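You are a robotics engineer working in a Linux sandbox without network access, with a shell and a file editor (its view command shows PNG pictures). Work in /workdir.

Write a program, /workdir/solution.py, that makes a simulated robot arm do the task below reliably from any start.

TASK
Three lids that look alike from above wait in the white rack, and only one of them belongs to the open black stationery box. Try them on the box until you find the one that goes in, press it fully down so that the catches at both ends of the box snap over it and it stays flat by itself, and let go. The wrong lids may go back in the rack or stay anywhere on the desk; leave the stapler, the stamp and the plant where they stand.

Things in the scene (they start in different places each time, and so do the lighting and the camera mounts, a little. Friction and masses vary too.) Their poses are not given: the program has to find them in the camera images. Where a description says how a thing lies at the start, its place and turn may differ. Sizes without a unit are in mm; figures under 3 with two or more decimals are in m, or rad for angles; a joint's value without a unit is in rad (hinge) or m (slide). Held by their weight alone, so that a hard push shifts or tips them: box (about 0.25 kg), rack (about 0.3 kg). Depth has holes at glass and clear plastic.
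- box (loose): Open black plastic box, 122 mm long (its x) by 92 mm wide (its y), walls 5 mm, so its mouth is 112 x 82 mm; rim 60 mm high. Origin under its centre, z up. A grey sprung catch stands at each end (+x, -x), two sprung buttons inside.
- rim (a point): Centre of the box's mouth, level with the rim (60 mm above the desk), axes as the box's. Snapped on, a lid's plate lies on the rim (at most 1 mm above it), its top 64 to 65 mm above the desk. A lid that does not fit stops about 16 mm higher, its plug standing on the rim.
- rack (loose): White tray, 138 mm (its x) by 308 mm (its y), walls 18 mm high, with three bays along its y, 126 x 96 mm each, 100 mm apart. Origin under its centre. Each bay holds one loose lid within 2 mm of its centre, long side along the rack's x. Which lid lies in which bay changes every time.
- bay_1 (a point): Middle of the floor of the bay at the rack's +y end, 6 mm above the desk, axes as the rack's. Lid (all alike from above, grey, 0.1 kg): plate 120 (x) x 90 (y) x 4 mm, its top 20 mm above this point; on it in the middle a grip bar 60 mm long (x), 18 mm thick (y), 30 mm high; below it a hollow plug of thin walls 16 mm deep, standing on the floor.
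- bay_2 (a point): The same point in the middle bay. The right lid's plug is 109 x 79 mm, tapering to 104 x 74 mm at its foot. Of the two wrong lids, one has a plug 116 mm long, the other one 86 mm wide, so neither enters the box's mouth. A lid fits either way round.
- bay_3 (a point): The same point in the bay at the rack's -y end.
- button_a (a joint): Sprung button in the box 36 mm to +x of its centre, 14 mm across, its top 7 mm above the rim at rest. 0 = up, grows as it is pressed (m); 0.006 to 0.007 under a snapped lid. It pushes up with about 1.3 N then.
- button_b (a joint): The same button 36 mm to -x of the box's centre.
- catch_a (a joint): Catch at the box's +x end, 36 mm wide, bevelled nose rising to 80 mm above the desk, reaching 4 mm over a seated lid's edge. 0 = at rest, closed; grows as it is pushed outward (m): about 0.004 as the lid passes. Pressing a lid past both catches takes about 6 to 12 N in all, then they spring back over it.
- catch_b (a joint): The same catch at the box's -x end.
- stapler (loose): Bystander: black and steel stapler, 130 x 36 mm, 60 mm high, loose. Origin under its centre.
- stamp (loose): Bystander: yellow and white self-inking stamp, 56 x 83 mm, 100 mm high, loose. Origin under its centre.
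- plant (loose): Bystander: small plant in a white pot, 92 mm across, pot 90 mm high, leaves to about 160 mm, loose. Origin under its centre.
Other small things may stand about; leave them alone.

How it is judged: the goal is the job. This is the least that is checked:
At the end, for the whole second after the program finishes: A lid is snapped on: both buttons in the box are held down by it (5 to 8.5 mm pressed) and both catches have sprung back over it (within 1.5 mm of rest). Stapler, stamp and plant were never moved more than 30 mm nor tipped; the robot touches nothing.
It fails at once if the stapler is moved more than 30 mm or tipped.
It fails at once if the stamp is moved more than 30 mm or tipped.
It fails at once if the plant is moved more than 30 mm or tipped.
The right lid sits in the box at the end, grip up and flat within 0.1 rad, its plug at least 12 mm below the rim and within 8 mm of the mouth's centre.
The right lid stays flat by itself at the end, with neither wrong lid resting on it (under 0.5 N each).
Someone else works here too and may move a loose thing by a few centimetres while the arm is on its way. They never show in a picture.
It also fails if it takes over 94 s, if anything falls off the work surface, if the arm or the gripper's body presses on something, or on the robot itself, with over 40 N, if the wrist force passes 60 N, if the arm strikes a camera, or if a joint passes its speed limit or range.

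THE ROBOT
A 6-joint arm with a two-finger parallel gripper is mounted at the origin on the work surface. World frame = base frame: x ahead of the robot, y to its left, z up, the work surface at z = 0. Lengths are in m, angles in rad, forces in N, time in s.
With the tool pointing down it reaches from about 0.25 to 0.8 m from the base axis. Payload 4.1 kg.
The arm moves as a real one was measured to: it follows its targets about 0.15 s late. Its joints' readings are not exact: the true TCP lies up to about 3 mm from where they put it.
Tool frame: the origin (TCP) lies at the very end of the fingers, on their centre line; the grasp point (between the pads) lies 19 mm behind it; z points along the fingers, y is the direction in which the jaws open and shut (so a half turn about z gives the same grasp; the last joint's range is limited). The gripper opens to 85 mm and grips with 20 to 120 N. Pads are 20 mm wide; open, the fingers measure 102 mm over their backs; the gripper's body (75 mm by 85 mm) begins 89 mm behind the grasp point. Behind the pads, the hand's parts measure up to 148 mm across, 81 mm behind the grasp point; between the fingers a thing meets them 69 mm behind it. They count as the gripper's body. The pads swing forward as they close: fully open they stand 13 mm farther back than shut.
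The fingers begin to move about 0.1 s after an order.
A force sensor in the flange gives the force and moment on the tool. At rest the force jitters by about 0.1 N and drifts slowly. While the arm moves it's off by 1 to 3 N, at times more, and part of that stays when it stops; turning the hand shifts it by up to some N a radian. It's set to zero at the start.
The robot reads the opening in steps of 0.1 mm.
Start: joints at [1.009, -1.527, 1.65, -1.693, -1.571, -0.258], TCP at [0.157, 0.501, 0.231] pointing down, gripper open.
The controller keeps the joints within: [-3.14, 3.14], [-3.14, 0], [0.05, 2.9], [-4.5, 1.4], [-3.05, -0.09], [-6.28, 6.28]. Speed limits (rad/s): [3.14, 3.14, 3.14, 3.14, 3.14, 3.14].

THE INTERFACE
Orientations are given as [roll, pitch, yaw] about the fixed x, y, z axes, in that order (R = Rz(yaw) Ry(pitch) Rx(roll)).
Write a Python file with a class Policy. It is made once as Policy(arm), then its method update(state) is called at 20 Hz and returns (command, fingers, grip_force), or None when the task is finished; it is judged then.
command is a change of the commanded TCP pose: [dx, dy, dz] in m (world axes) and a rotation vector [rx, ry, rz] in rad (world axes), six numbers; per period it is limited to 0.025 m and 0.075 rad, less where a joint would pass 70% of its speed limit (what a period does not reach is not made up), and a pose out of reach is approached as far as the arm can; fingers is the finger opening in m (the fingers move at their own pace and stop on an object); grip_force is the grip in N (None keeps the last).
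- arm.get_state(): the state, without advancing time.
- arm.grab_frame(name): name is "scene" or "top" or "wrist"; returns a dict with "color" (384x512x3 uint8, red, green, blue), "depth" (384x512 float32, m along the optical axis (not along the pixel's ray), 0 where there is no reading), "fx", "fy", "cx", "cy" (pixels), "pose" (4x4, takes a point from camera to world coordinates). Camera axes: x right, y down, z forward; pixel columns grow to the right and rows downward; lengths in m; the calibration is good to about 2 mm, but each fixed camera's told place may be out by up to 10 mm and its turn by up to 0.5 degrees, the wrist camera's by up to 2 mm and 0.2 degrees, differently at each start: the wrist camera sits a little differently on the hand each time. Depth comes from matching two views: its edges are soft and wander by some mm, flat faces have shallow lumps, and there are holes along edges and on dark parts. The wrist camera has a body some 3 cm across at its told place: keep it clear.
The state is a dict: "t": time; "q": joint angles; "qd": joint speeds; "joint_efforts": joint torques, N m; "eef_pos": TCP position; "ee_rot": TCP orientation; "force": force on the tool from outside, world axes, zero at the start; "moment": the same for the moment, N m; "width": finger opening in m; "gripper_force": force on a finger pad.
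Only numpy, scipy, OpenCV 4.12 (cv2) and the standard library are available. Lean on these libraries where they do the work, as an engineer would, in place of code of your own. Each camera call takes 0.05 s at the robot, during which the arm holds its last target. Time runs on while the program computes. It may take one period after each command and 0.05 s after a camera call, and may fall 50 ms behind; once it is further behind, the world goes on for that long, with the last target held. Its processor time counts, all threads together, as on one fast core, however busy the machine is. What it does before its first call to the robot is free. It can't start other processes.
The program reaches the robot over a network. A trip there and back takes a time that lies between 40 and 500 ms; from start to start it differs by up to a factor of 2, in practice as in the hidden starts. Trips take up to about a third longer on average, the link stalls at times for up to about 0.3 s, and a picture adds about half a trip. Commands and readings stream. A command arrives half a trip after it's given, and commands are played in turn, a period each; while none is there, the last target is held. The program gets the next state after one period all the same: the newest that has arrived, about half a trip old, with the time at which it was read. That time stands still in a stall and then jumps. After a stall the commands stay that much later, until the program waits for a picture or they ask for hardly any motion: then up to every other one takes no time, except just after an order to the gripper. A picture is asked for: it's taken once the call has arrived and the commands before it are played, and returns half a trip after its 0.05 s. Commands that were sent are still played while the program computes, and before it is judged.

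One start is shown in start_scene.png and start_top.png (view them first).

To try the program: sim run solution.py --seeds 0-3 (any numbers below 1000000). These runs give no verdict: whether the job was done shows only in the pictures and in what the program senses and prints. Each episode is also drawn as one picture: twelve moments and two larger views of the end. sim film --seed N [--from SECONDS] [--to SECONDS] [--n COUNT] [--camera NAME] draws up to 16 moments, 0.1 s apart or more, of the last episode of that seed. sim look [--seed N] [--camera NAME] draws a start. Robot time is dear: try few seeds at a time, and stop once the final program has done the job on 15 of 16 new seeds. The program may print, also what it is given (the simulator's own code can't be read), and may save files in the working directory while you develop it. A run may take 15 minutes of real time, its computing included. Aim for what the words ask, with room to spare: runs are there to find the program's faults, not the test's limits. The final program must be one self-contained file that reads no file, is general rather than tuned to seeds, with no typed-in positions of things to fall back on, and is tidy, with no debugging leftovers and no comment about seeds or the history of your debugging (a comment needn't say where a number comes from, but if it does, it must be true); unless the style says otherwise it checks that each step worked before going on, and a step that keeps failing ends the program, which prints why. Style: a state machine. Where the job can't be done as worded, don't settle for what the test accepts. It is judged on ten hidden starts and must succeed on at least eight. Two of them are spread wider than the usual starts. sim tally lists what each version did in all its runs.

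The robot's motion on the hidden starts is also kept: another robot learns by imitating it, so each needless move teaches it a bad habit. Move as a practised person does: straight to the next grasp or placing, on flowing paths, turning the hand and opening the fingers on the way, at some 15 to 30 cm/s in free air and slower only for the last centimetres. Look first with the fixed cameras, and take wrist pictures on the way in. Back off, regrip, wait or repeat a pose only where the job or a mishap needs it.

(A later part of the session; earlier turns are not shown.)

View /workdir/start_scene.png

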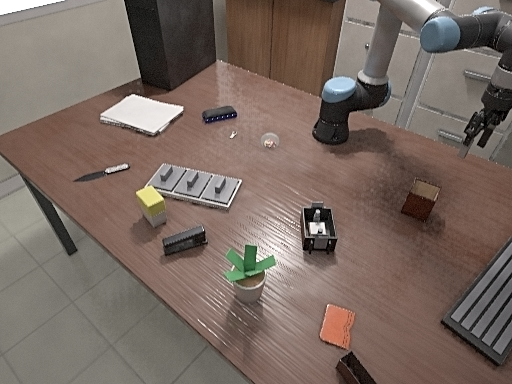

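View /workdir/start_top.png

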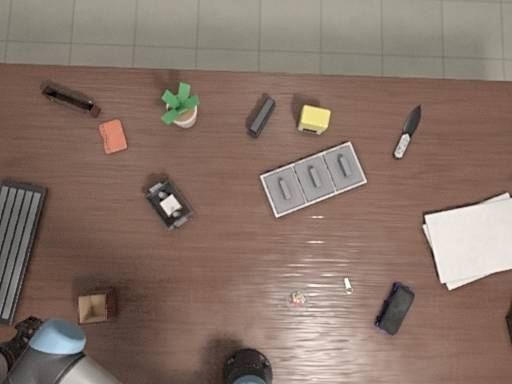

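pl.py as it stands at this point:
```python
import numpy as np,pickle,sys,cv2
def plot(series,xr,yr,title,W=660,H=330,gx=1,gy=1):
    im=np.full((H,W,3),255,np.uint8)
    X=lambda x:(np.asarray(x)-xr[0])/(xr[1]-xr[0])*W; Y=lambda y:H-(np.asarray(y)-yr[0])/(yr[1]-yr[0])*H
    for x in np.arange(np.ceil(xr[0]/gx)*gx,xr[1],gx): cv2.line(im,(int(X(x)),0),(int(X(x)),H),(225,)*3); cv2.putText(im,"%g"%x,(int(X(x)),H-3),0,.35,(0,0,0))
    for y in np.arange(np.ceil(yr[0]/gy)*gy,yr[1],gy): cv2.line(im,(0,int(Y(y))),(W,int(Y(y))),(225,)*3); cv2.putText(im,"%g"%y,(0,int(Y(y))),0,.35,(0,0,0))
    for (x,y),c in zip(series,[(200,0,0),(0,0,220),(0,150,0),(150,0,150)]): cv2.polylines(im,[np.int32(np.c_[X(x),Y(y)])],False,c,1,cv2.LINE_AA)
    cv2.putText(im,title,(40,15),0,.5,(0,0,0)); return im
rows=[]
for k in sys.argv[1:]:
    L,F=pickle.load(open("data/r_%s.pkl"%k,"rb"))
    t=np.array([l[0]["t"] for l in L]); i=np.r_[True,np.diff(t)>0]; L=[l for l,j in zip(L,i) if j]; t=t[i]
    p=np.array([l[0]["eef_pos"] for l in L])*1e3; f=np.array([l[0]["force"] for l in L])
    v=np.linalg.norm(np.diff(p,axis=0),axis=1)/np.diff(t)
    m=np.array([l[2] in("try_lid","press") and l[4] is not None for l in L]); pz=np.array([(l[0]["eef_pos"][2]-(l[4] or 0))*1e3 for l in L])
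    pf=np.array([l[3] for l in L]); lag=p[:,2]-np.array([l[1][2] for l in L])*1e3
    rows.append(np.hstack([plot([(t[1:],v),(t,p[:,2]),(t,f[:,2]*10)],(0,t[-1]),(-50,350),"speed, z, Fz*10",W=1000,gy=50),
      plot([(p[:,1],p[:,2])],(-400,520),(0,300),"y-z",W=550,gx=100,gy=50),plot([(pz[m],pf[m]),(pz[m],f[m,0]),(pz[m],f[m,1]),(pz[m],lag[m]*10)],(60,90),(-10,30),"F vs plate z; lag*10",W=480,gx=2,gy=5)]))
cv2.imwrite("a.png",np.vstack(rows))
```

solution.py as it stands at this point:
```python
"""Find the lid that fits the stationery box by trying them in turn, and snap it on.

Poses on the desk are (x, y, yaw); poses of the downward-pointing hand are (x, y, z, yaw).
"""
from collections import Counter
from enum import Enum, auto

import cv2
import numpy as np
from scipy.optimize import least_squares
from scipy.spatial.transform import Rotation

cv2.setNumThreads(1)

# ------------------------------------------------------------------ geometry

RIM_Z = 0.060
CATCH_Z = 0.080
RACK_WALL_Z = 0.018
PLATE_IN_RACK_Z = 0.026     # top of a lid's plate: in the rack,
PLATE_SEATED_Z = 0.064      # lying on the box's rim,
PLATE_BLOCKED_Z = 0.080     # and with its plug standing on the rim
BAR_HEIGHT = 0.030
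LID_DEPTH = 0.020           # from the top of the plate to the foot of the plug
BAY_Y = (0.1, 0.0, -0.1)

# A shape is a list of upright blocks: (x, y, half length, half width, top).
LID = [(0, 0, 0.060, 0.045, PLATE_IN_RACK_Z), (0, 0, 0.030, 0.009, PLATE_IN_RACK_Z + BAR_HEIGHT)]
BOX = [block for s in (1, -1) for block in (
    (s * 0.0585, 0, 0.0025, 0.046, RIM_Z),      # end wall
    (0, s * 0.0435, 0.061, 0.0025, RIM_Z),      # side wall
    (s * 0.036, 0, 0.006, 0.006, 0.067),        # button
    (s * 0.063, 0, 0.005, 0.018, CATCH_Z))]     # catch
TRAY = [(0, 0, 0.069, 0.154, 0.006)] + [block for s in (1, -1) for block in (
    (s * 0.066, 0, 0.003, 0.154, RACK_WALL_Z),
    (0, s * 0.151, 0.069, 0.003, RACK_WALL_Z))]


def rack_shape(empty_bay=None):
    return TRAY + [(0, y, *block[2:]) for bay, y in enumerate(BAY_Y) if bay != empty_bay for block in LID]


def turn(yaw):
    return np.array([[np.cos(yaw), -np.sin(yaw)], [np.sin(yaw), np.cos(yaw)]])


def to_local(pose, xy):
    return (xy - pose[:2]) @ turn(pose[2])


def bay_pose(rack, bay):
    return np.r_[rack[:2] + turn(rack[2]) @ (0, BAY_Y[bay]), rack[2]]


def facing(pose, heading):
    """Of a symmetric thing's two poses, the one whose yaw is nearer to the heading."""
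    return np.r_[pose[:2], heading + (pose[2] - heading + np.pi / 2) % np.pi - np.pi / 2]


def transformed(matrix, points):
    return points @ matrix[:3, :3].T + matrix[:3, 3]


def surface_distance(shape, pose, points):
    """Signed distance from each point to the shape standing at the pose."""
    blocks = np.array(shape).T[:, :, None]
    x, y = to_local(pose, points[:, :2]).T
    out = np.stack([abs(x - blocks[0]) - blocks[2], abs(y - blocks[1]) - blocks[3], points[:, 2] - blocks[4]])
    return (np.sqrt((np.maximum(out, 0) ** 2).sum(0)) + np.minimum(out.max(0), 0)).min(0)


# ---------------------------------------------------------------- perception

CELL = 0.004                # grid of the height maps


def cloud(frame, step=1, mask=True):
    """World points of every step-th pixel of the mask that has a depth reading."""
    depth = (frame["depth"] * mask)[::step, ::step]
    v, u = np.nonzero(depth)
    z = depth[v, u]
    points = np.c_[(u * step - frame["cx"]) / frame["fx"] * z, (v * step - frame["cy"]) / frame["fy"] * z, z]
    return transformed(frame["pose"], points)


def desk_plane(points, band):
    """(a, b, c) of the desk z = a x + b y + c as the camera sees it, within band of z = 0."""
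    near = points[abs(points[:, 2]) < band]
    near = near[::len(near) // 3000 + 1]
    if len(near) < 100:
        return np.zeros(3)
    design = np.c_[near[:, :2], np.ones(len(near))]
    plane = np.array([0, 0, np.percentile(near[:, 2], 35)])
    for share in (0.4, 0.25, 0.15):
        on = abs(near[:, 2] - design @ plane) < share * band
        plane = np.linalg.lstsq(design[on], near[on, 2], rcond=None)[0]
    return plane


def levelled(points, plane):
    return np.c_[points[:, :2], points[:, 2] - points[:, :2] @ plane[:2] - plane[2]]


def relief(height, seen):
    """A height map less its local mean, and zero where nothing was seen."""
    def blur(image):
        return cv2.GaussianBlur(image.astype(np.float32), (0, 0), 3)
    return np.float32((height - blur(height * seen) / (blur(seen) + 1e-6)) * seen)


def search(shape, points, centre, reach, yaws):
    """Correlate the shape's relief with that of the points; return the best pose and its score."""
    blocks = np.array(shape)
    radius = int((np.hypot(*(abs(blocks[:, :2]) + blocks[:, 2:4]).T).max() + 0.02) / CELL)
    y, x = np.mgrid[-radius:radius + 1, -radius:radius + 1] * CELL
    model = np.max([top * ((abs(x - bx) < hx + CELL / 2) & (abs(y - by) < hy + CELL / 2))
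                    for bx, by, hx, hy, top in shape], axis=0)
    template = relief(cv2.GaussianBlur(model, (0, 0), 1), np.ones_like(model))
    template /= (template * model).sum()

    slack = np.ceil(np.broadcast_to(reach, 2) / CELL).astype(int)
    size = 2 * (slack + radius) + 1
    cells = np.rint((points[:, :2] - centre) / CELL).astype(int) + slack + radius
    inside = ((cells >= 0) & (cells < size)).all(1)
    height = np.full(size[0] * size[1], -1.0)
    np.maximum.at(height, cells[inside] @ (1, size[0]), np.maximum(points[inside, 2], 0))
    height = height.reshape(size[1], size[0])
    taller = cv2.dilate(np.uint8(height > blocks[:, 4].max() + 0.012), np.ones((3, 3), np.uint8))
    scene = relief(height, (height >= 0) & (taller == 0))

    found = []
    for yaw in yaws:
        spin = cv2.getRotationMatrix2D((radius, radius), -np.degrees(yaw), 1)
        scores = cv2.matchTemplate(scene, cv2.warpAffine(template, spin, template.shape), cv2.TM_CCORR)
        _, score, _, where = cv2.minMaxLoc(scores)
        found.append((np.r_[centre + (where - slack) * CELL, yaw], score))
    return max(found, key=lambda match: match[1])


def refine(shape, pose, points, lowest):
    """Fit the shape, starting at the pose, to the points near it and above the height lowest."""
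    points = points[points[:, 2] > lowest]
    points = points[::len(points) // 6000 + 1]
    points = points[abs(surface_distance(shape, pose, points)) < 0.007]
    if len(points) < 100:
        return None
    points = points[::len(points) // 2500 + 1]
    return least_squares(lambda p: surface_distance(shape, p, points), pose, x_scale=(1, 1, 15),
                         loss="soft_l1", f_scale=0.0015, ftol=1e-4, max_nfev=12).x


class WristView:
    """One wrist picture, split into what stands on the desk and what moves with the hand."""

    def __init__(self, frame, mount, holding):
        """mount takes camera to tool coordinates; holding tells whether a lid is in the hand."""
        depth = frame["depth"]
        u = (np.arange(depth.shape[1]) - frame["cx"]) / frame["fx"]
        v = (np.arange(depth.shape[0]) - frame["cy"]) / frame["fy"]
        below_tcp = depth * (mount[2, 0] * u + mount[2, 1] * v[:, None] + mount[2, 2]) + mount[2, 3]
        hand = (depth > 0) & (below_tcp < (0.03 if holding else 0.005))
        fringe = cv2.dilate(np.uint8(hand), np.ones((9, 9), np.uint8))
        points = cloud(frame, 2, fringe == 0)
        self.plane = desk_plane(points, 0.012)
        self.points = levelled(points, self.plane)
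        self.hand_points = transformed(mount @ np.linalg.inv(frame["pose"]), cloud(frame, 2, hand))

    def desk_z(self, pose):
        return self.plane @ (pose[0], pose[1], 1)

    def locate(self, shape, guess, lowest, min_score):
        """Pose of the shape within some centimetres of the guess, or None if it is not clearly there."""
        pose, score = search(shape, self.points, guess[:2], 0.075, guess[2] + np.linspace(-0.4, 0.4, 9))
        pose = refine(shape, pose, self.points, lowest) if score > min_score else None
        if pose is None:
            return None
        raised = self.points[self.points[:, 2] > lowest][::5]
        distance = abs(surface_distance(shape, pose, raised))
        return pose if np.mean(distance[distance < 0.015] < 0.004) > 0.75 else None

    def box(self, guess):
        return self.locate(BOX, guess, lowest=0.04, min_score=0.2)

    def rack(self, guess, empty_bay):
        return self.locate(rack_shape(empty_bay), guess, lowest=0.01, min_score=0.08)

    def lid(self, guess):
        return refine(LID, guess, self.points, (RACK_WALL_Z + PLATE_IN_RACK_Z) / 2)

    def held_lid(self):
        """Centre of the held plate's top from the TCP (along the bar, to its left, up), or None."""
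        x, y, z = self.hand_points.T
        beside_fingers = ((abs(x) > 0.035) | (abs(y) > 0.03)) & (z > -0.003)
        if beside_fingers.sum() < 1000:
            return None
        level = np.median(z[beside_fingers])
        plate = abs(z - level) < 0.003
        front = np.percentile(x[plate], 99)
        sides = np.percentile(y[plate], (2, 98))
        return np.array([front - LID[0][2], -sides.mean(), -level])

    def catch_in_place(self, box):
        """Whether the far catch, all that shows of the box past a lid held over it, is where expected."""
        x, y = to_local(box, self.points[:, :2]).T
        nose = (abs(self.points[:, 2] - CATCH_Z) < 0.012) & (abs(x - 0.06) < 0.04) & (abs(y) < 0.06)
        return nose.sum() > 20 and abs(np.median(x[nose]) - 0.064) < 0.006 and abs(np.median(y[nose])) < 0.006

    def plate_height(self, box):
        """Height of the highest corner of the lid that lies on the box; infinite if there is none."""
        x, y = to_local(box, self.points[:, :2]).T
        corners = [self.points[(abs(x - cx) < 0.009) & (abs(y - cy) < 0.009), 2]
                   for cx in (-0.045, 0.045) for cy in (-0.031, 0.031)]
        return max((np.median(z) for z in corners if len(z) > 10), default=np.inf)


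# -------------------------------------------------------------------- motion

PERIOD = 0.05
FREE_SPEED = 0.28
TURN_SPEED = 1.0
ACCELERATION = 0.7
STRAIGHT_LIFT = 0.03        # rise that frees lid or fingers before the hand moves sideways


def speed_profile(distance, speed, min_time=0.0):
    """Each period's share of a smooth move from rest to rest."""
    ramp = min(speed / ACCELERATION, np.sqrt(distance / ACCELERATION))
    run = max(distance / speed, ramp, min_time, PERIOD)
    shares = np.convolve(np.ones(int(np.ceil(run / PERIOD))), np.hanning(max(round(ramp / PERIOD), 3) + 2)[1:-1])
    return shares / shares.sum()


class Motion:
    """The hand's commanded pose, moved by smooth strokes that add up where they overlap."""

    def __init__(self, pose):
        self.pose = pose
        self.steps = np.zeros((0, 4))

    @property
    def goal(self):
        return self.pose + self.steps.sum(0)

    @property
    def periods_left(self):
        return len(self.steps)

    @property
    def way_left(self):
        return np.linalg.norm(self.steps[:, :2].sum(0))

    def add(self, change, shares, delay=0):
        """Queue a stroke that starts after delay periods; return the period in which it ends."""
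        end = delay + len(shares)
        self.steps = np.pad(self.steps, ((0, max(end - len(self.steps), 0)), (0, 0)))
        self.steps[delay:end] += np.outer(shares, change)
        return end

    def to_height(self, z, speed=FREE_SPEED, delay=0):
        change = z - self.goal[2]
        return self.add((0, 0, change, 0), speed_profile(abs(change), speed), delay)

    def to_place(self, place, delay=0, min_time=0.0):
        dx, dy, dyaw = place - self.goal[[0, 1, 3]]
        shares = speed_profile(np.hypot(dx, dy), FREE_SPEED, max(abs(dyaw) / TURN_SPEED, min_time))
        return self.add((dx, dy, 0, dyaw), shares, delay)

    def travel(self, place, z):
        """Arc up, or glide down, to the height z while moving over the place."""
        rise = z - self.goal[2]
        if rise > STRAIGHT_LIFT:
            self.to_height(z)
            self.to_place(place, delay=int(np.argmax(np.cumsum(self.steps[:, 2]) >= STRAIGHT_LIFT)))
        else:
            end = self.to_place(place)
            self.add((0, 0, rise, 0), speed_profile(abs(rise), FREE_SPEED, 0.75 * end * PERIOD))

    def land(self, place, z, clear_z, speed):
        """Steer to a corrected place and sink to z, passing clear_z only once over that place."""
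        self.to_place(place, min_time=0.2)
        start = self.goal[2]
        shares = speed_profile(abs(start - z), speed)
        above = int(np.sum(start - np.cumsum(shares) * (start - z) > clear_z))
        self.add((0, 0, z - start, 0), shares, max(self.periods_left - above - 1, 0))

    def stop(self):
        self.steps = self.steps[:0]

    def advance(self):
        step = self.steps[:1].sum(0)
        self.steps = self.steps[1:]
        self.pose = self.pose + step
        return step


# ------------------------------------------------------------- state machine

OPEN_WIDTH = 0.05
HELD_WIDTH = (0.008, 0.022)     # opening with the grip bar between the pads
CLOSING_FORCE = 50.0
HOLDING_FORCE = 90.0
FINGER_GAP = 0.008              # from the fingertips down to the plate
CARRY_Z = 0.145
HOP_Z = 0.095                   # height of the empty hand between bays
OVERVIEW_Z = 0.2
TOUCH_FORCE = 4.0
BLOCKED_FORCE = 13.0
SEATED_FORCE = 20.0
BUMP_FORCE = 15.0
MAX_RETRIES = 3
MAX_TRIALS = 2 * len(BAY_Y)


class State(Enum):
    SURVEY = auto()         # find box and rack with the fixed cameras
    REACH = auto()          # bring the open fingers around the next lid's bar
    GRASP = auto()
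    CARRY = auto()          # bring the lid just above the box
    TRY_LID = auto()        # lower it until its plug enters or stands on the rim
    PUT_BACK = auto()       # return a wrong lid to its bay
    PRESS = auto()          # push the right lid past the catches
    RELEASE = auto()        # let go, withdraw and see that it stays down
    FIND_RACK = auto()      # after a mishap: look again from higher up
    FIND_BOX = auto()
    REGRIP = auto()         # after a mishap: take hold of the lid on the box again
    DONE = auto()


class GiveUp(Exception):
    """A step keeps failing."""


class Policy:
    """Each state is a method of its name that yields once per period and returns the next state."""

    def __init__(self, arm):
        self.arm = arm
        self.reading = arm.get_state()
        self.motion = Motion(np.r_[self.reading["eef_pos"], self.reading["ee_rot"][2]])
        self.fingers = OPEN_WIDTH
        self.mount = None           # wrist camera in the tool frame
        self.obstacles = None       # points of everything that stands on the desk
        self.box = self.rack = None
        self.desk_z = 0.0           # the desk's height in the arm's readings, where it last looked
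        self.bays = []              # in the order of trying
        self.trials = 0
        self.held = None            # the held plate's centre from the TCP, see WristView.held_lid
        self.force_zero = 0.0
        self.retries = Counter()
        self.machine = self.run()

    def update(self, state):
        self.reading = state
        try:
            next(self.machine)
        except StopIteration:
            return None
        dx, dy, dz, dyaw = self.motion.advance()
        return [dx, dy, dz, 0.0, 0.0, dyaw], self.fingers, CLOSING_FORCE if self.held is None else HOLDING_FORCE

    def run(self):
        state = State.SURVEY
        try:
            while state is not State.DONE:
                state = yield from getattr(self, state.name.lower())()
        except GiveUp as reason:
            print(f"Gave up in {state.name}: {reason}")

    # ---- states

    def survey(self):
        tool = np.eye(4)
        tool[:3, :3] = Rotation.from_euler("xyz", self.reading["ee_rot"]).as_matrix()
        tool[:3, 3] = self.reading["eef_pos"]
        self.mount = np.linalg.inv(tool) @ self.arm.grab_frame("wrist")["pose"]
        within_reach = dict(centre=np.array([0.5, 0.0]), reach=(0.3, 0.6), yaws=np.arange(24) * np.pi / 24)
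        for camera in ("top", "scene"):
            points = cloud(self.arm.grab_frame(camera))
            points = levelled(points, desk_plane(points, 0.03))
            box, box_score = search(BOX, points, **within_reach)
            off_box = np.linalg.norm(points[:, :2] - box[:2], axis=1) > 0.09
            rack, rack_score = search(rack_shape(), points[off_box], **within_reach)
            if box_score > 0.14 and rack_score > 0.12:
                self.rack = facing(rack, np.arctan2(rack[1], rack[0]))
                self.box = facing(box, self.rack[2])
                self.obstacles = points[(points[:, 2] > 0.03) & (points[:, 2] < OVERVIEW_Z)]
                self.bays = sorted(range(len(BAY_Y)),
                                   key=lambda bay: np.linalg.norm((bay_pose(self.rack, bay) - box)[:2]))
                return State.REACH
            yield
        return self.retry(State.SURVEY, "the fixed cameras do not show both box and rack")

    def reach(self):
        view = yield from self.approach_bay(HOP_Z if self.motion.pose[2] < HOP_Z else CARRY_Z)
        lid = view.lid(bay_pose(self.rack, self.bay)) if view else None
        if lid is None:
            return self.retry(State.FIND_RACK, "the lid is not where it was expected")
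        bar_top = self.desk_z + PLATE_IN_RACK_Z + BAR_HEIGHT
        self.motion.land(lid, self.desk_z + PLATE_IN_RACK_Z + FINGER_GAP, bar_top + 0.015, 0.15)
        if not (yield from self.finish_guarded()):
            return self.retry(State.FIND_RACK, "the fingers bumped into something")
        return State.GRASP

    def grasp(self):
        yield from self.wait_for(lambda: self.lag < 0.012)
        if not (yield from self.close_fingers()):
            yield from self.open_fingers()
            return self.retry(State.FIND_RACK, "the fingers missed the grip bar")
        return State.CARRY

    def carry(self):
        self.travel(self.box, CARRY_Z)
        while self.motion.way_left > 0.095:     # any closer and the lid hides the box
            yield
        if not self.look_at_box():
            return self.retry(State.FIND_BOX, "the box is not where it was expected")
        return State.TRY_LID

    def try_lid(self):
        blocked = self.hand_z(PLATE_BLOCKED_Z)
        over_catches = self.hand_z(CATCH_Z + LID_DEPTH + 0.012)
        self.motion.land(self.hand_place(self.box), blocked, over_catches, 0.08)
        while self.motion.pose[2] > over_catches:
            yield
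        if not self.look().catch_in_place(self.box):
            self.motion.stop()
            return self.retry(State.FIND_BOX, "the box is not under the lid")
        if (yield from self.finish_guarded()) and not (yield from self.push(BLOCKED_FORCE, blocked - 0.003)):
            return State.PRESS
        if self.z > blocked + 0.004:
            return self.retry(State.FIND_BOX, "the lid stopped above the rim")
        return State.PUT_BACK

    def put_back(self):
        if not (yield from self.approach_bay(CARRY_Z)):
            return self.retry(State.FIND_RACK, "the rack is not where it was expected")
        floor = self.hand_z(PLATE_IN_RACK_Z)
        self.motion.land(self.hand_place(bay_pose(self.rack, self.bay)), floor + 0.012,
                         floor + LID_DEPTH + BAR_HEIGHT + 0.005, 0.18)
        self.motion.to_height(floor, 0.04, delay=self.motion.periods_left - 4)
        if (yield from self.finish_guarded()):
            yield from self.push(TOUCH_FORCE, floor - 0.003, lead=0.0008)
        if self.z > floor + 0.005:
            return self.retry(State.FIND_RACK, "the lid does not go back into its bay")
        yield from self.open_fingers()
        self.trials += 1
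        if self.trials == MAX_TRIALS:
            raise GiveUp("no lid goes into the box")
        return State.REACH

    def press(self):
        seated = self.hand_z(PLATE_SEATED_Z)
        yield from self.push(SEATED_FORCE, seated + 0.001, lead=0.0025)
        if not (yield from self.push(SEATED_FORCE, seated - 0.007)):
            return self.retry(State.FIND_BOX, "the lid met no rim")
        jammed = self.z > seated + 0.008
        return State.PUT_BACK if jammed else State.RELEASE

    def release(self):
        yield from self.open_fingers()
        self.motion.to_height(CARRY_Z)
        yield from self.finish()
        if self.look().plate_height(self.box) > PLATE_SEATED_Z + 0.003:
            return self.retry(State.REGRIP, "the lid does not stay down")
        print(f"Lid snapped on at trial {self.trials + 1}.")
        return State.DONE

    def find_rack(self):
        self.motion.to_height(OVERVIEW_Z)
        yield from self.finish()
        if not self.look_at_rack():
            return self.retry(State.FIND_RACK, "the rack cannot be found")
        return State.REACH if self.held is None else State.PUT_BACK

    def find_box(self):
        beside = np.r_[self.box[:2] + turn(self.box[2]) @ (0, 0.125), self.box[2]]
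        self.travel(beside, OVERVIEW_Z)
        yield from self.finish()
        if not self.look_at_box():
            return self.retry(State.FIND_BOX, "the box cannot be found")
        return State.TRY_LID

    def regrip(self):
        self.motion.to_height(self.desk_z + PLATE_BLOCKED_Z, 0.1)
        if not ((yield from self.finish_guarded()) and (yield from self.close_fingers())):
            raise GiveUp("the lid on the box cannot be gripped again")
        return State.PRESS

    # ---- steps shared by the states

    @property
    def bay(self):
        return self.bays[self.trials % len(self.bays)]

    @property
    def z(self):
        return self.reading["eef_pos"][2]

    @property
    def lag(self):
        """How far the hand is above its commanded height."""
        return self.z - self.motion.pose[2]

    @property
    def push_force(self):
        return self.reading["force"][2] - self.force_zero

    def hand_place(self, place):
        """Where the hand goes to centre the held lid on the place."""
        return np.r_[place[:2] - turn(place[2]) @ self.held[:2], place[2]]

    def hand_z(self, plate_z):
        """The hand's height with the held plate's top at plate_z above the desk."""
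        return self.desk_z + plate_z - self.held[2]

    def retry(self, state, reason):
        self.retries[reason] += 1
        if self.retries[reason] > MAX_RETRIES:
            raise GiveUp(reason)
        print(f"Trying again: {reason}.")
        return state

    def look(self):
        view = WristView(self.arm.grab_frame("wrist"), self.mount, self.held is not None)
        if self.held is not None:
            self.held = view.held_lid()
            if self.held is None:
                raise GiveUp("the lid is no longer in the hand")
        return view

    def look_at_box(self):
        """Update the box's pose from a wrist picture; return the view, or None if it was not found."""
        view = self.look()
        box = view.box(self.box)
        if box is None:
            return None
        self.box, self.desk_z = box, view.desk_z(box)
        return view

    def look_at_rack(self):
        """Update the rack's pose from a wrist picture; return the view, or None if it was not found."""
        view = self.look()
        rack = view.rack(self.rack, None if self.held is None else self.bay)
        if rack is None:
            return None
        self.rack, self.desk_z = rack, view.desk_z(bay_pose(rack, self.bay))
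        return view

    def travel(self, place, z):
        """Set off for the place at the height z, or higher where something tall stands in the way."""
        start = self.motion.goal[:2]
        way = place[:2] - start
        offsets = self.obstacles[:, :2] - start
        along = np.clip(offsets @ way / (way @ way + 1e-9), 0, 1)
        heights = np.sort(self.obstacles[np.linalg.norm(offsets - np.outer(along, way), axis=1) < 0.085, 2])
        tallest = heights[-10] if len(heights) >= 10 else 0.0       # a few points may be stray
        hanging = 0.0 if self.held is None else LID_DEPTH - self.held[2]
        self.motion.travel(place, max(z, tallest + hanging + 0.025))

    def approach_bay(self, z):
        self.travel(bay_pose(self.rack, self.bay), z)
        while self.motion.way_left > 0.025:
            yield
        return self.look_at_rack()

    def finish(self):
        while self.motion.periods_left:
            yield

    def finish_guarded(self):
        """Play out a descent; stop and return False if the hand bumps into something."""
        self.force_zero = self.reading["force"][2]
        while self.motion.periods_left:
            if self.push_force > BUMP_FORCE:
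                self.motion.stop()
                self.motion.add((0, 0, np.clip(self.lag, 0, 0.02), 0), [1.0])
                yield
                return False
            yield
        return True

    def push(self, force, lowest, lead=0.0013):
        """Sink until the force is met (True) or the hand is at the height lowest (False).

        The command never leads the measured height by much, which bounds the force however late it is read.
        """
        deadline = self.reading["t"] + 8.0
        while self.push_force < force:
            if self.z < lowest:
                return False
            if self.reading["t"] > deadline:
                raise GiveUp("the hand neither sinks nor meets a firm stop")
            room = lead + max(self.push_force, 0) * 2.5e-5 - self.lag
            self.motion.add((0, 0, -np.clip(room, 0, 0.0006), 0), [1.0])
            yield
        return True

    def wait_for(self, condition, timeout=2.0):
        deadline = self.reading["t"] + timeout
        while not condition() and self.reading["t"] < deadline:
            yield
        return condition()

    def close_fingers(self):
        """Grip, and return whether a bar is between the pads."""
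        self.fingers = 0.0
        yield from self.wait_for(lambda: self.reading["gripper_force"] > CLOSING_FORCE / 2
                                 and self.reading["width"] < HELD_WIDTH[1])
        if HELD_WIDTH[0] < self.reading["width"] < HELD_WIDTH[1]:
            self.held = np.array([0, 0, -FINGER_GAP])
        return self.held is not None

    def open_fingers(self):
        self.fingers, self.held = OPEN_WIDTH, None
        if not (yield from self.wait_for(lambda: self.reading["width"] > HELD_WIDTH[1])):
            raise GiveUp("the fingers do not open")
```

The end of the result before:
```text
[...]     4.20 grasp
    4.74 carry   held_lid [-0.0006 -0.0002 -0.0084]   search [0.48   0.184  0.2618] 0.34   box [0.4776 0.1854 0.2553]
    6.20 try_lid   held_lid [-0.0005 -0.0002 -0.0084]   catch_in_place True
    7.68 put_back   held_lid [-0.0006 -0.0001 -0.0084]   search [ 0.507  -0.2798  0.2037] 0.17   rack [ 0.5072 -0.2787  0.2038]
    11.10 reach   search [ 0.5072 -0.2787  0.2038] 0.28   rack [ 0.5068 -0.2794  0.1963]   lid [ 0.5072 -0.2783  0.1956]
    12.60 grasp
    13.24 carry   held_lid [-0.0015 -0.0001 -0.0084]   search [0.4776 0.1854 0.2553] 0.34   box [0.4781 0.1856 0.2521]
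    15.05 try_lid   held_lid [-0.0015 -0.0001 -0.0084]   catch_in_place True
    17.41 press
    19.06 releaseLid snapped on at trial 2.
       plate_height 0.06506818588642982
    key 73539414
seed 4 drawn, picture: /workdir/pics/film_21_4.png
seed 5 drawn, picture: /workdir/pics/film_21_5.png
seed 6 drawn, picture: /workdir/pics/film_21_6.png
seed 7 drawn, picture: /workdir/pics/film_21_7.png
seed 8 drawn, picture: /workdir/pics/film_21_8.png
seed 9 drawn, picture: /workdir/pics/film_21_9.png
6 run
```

```bash
cd /workdir; python3 pl.py 71953381 62029432 73539414; cat > m.py <<'E'
import pickle,sys,cv2,numpy as np
tags=sys.argv[1].split(","); ims=[]
for k in sys.argv[2:]:
    L,F=pickle.load(open("data/r_%s.pkl"%k,"rb"))
    for t in tags:
        f=[f for f in F if f["tag"]==t][0]; im=f["color"][...,::-1].copy(); cv2.putText(im,k,(5,20),0,.6,(0,255,0)); ims.append(im)
while len(ims)%4: ims.append(ims[0]*0)
cv2.imwrite("b.png",np.vstack([np.hstack(ims[i:i+4]) for i in range(0,len(ims),4)]))
E
python3 m.py carry,release 68118682 71953381 68646232 71911605 62029432 73539414
```

View /workdir/a.png

View /workdir/b.png

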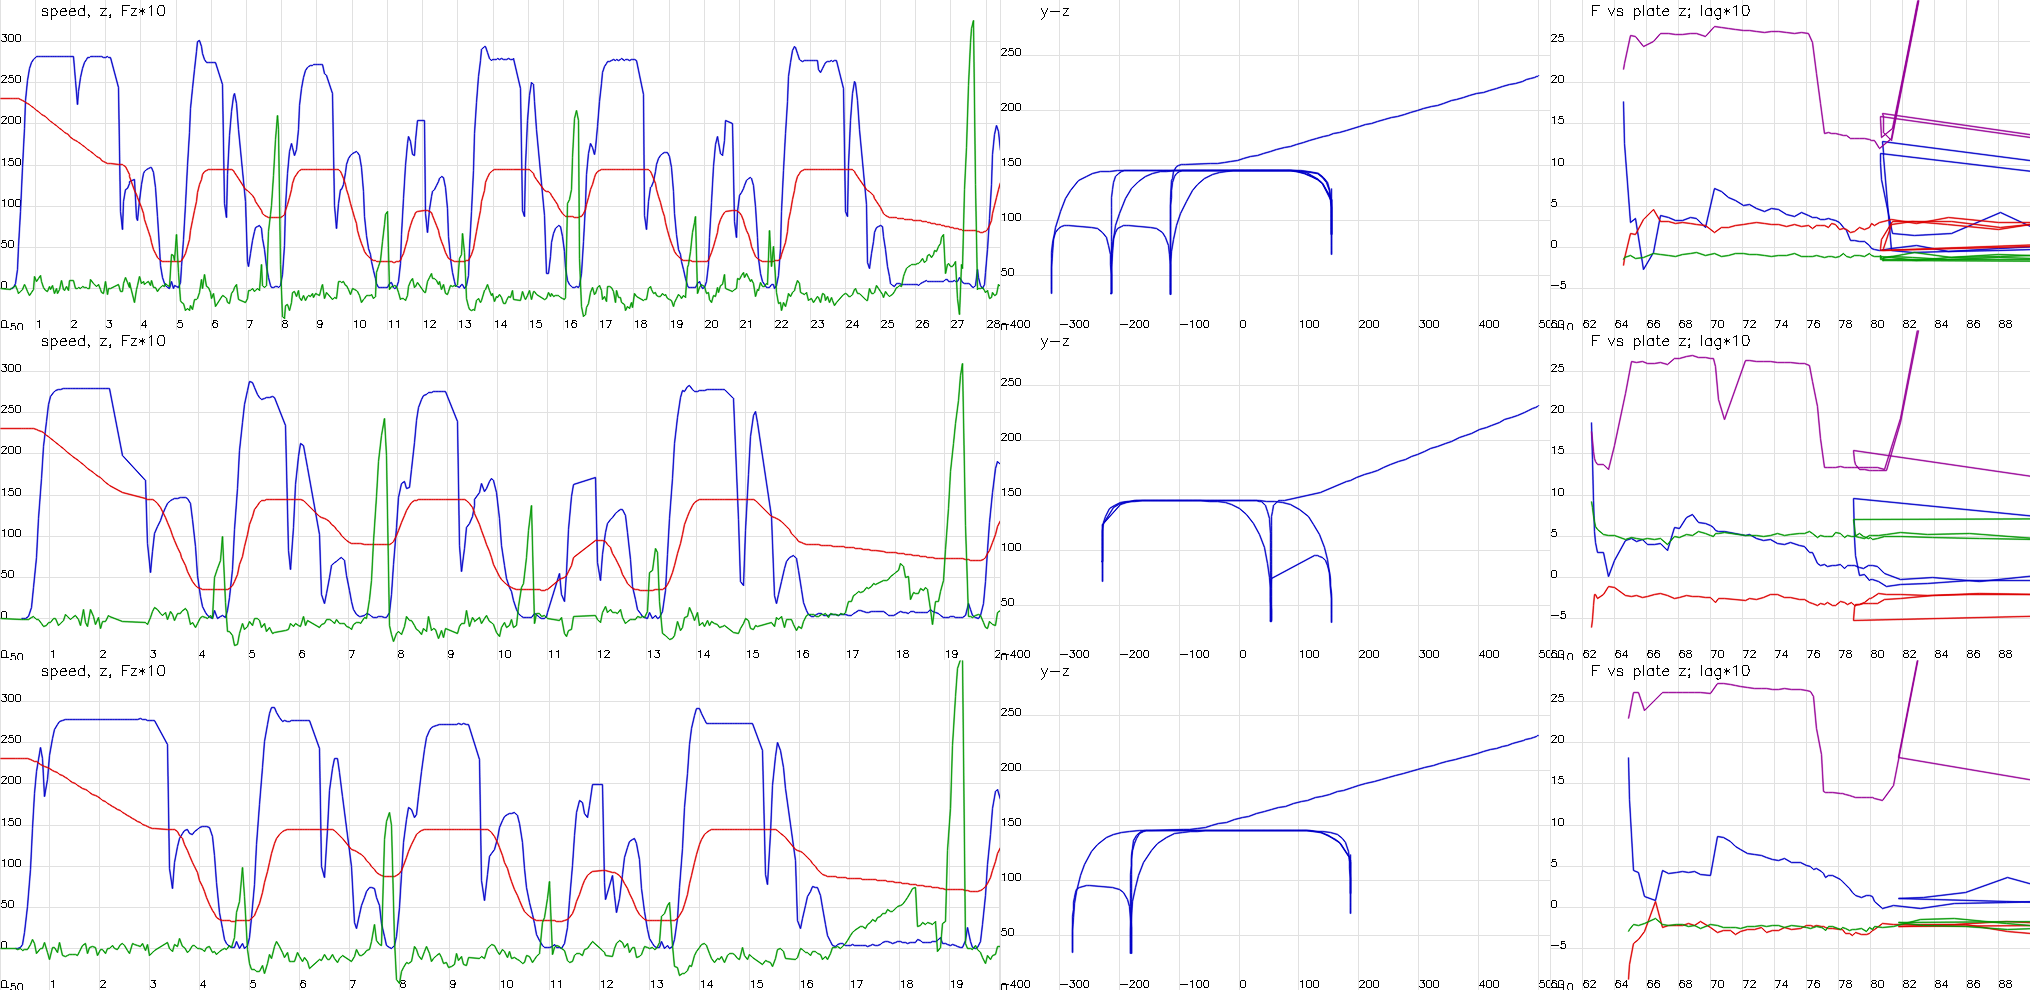

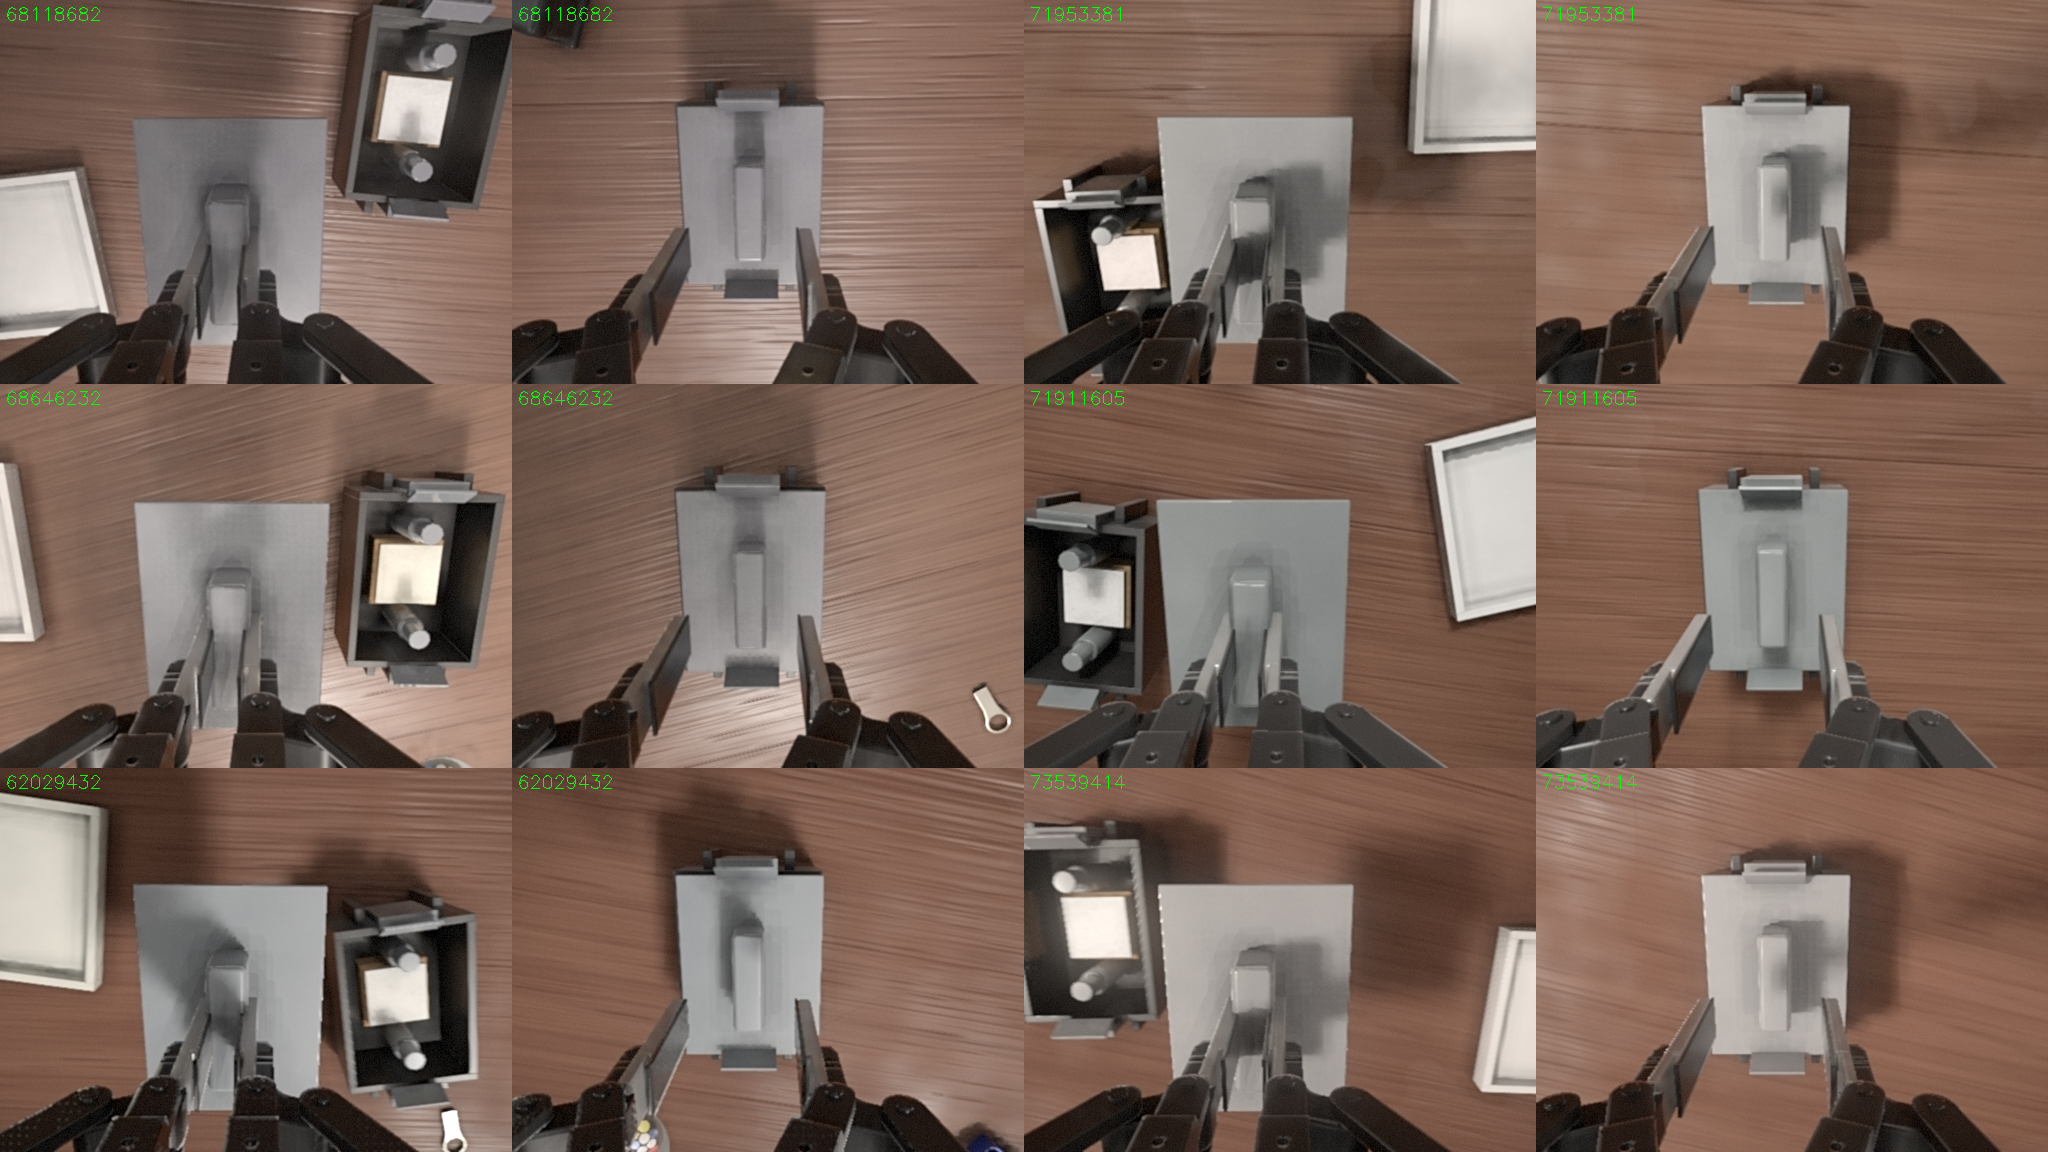

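```bash
cd /workdir; python3 - <<'E'
s=open("solution.py").read()
def rep(a,b):
    global s
    assert s.count(a)==1,a
    s=s.replace(a,b)
rep("blocked, over_catches, 0.08)","blocked + 0.0007, over_catches, 0.08)")
rep("seated + 0.001, lead=0.0025","seated + 0.0028, lead=0.0025")
rep("to_height(floor, 0.04","to_height(floor + 0.0004, 0.04")
rep("min_score=0.2)","min_score=0.15)")
rep("way_left > 0.095: ","way_left > 0.088: ")
rep("way_left > 0.025","way_left > 0.018")
rep("HOP_Z if self.motion.pose[2] < HOP_Z else CARRY_Z","HOVER_Z")
rep("HOP_Z = 0.095                   # height of the empty hand between bays","HOVER_Z = 0.095                 # height of the empty hand over the rack")
rep("np.median(x[nose]) - 0.064","np.median(x[nose]) - 0.063")
rep('''        beside = np.r_[self.box[:2] + turn(self.box[2]) @ (0, 0.125), self.box[2]]
''','''        side = np.copysign(0.13, to_local(self.box, self.motion.pose[:2])[1])
        beside = np.r_[self.box[:2] + turn(self.box[2]) @ (0, side), self.box[2]]
''')
rep('''        start = self.motion.goal[:2]
        way = place[:2] - start
        offsets = self.obstacles[:, :2] - start
        along = np.clip(offsets @ way / (way @ way + 1e-9), 0, 1)
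        heights = np.sort(self.obstacles[np.linalg.norm(offsets - np.outer(along, way), axis=1) < 0.085, 2])
        tallest = heights[-10] if len(heights) >= 10 else 0.0       # a few points may be stray
        hanging = 0.0 if self.held is None else LID_DEPTH - self.held[2]
        self.motion.travel(place, max(z, tallest + hanging + 0.025))
''','''        start = self.motion.goal
        way = place[:2] - start[:2]
        offsets = self.obstacles[:, :2] - start[:2]
        along = np.clip(offsets @ way / (way @ way + 1e-9), 0, 1)
        beneath = np.linalg.norm(offsets - np.outer(along, way), axis=1) < 0.085
        needed = self.obstacles[:, 2] + 0.025 + (0.0 if self.held is None else LID_DEPTH - self.held[2])
        in_the_way = np.sort(needed[beneath & (needed > np.interp(along, (0, 0.7), (max(start[2], z), z)))])
        self.motion.travel(place, in_the_way[-10] if len(in_the_way) >= 10 else z)      # a few may be stray
''')
rep('''        view = yield from self.approach_bay''','''        view = yield from self.approach_bay''')
open("solution.py","w").write(s)
E
cat > inj.py <<'E'

_Q=Policy
class Policy(_Q):
    n=Counter()
    def once(s,k):
        s.n[k]+=1; return s.n[k]==1
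    def survey(s):
        s.n=Counter()
        r=yield from super().survey()
        s.rack=s.rack+[.03,-.03,.15]; s.box=s.box+[-.03,.03,-.2]; return r
    def carry(s):
        r=yield from super().carry()
        if s.once("box"): s.box=s.box+[.02,.015,0]
        return r
    def look_at_rack(s):
        if s.held is not None and s.once("rack"): return None
        if s.trials==1 and s.once("rack2"): return None
        return super().look_at_rack()
    def look_at_box(s):
        if s.trials==1 and s.once("box2"): return None
        return super().look_at_box()
    def press(s):
        if s.once("press"): return State.RELEASE
        return (yield from super().press())
E
cat solution.py hook.py inj.py > dev_inj.py; sim run dev_inj.py --seeds 4,9
```

```text
seed 4: ran (30.72 s)
  peaks (forces smoothed over 0.04 s; joint_speed as a share of its limit): {'wrist_N': 22.95, 'joint_speed': 0.26}
  printed:
    
    0.00 survey   search [ 0.576 -0.168  0.   ] 0.31   search [0.416  0.216  0.1309] 0.26
    0.00 reach   search [0.422  0.218  0.1809] 0.23   rack [0.422  0.2196 0.1981]   lid [0.4423 0.119  0.2093]
    3.28 grasp
    3.83 carry   held_lid [-0.      0.0006 -0.0084]   search [ 0.586 -0.166  0.   ] 0.32   box [ 0.5867 -0.1669 -0.0056]
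    4.98 try_lidTrying again: the box is not under the lid.
       held_lid [ 0.0001  0.0005 -0.0084]   catch_in_place False
    5.87 find_box   held_lid [-0.0005  0.0006 -0.0084]   search [ 0.5867 -0.1639 -0.0056] 0.26   box [ 0.5845 -0.1664 -0.0003]
    7.13 try_lid   held_lid [ 0.0001  0.0006 -0.0084]   catch_in_place True
    9.57 put_backTrying again: the rack is not where it was expected.
    
    11.17 find_rack   held_lid [-0.0006  0.0006 -0.0084]   search [0.422  0.2196 0.1981] 0.19   rack [0.4215 0.2198 0.1978]
    11.72 put_back   held_lid [-0.0005  0.0007 -0.0083]   search [0.4215 0.2198 0.1978] 0.21   rack [0.4219 0.2195 0.196 ]
    13.77 reachTrying again: the lid is not where it was expected.
    
    14.57 find_rack   search [0.4219 0.2195 0.196 ] 0.36   rack [0.4231 0.2192 0.198 ]
    15.32 reach   search [0.4231 0.2192 0.198 ] 0.38   rack [0.4227 0.2184 0.1971]   lid [0.423  0.2189 0.1951]
    16.71 grasp
    17.36 carryTrying again: the box is not where it was expected.
    
    19.00 find_box   held_lid [-0.0005  0.0005 -0.0079]   search [ 0.5885 -0.1664 -0.0003] 0.42   box [ 0.5862 -0.1678 -0.0002]
    20.12 try_lid   held_lid [-0.0005  0.0007 -0.0079]   catch_in_place True
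    23.27 press
    23.27 releaseTrying again: the lid does not stay down.
       plate_height 0.07675889991378682
    24.18 regrip
    25.60 press
    28.26 releaseLid snapped on at trial 2.
       plate_height 0.06508394724039246
    key 68118682
seed 9: ran (31.38 s)
  peaks (forces smoothed over 0.04 s; joint_speed as a share of its limit): {'wrist_N': 28.56, 'joint_speed': 0.25}
  printed:
    
    0.00 survey   search [0.488  0.192  0.2618] 0.31   search [ 0.512  -0.276   0.1309] 0.24
    0.00 reach   search [ 0.506  -0.278   0.1809] 0.22   rack [ 0.507  -0.2802  0.201 ]   lid [ 0.4865 -0.1816  0.2058]
    4.21 grasp
    4.76 carry   held_lid [-0.0006 -0.0002 -0.0084]   search [0.478  0.19   0.2618] 0.32   box [0.4779 0.1857 0.2567]
    6.36 try_lidTrying again: the box is not under the lid.
       held_lid [-0.0007 -0.0003 -0.0084]   catch_in_place False
    7.02 find_box   held_lid [-0.0007 -0.0001 -0.0084]   search [0.4819 0.1847 0.2567] 0.42   box [0.4795 0.1843 0.2505]
    8.27 try_lid   held_lid [-0.0006 -0.0002 -0.0084]   catch_in_place True
    10.82 put_backTrying again: the rack is not where it was expected.
    
    12.58 find_rack   held_lid [-0.0006 -0.0002 -0.0084]   search [ 0.507  -0.2802  0.201 ] 0.29   rack [ 0.5066 -0.2806  0.2004]
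    13.13 put_back   held_lid [-0.0006 -0.0003 -0.0084]   search [ 0.5066 -0.2806  0.2004] 0.29   rack [ 0.5068 -0.2806  0.2003]
    15.20 reachTrying again: the lid is not where it was expected.
    
    15.99 find_rack   search [ 0.5068 -0.2806  0.2003] 0.36   rack [ 0.5062 -0.2799  0.1988]
    16.74 reach   search [ 0.5062 -0.2799  0.1988] 0.36   rack [ 0.5058 -0.2801  0.1983]   lid [ 0.5059 -0.2782  0.1834]
    18.08 grasp
    18.69 carryTrying again: the box is not where it was expected.
    
    20.54 find_box   held_lid [-0.0005 -0.0002 -0.0079]   search [0.4795 0.1883 0.2505] 0.34   box [0.4793 0.1857 0.2533]
    21.63 try_lid   held_lid [ 0.0002 -0.0001 -0.0079]   catch_in_place True
    24.77 press
    24.77 releaseTrying again: the lid does not stay down.
       plate_height 0.07592469796677662
    25.52 regrip
    26.99 press
    29.00 releaseLid snapped on at trial 2.
       plate_height 0.06546208491572779
    key 73539414
seed 4 drawn, picture: /workdir/pics/film_23_4.png
seed 9 drawn, picture: /workdir/pics/film_23_9.png
2 run
```

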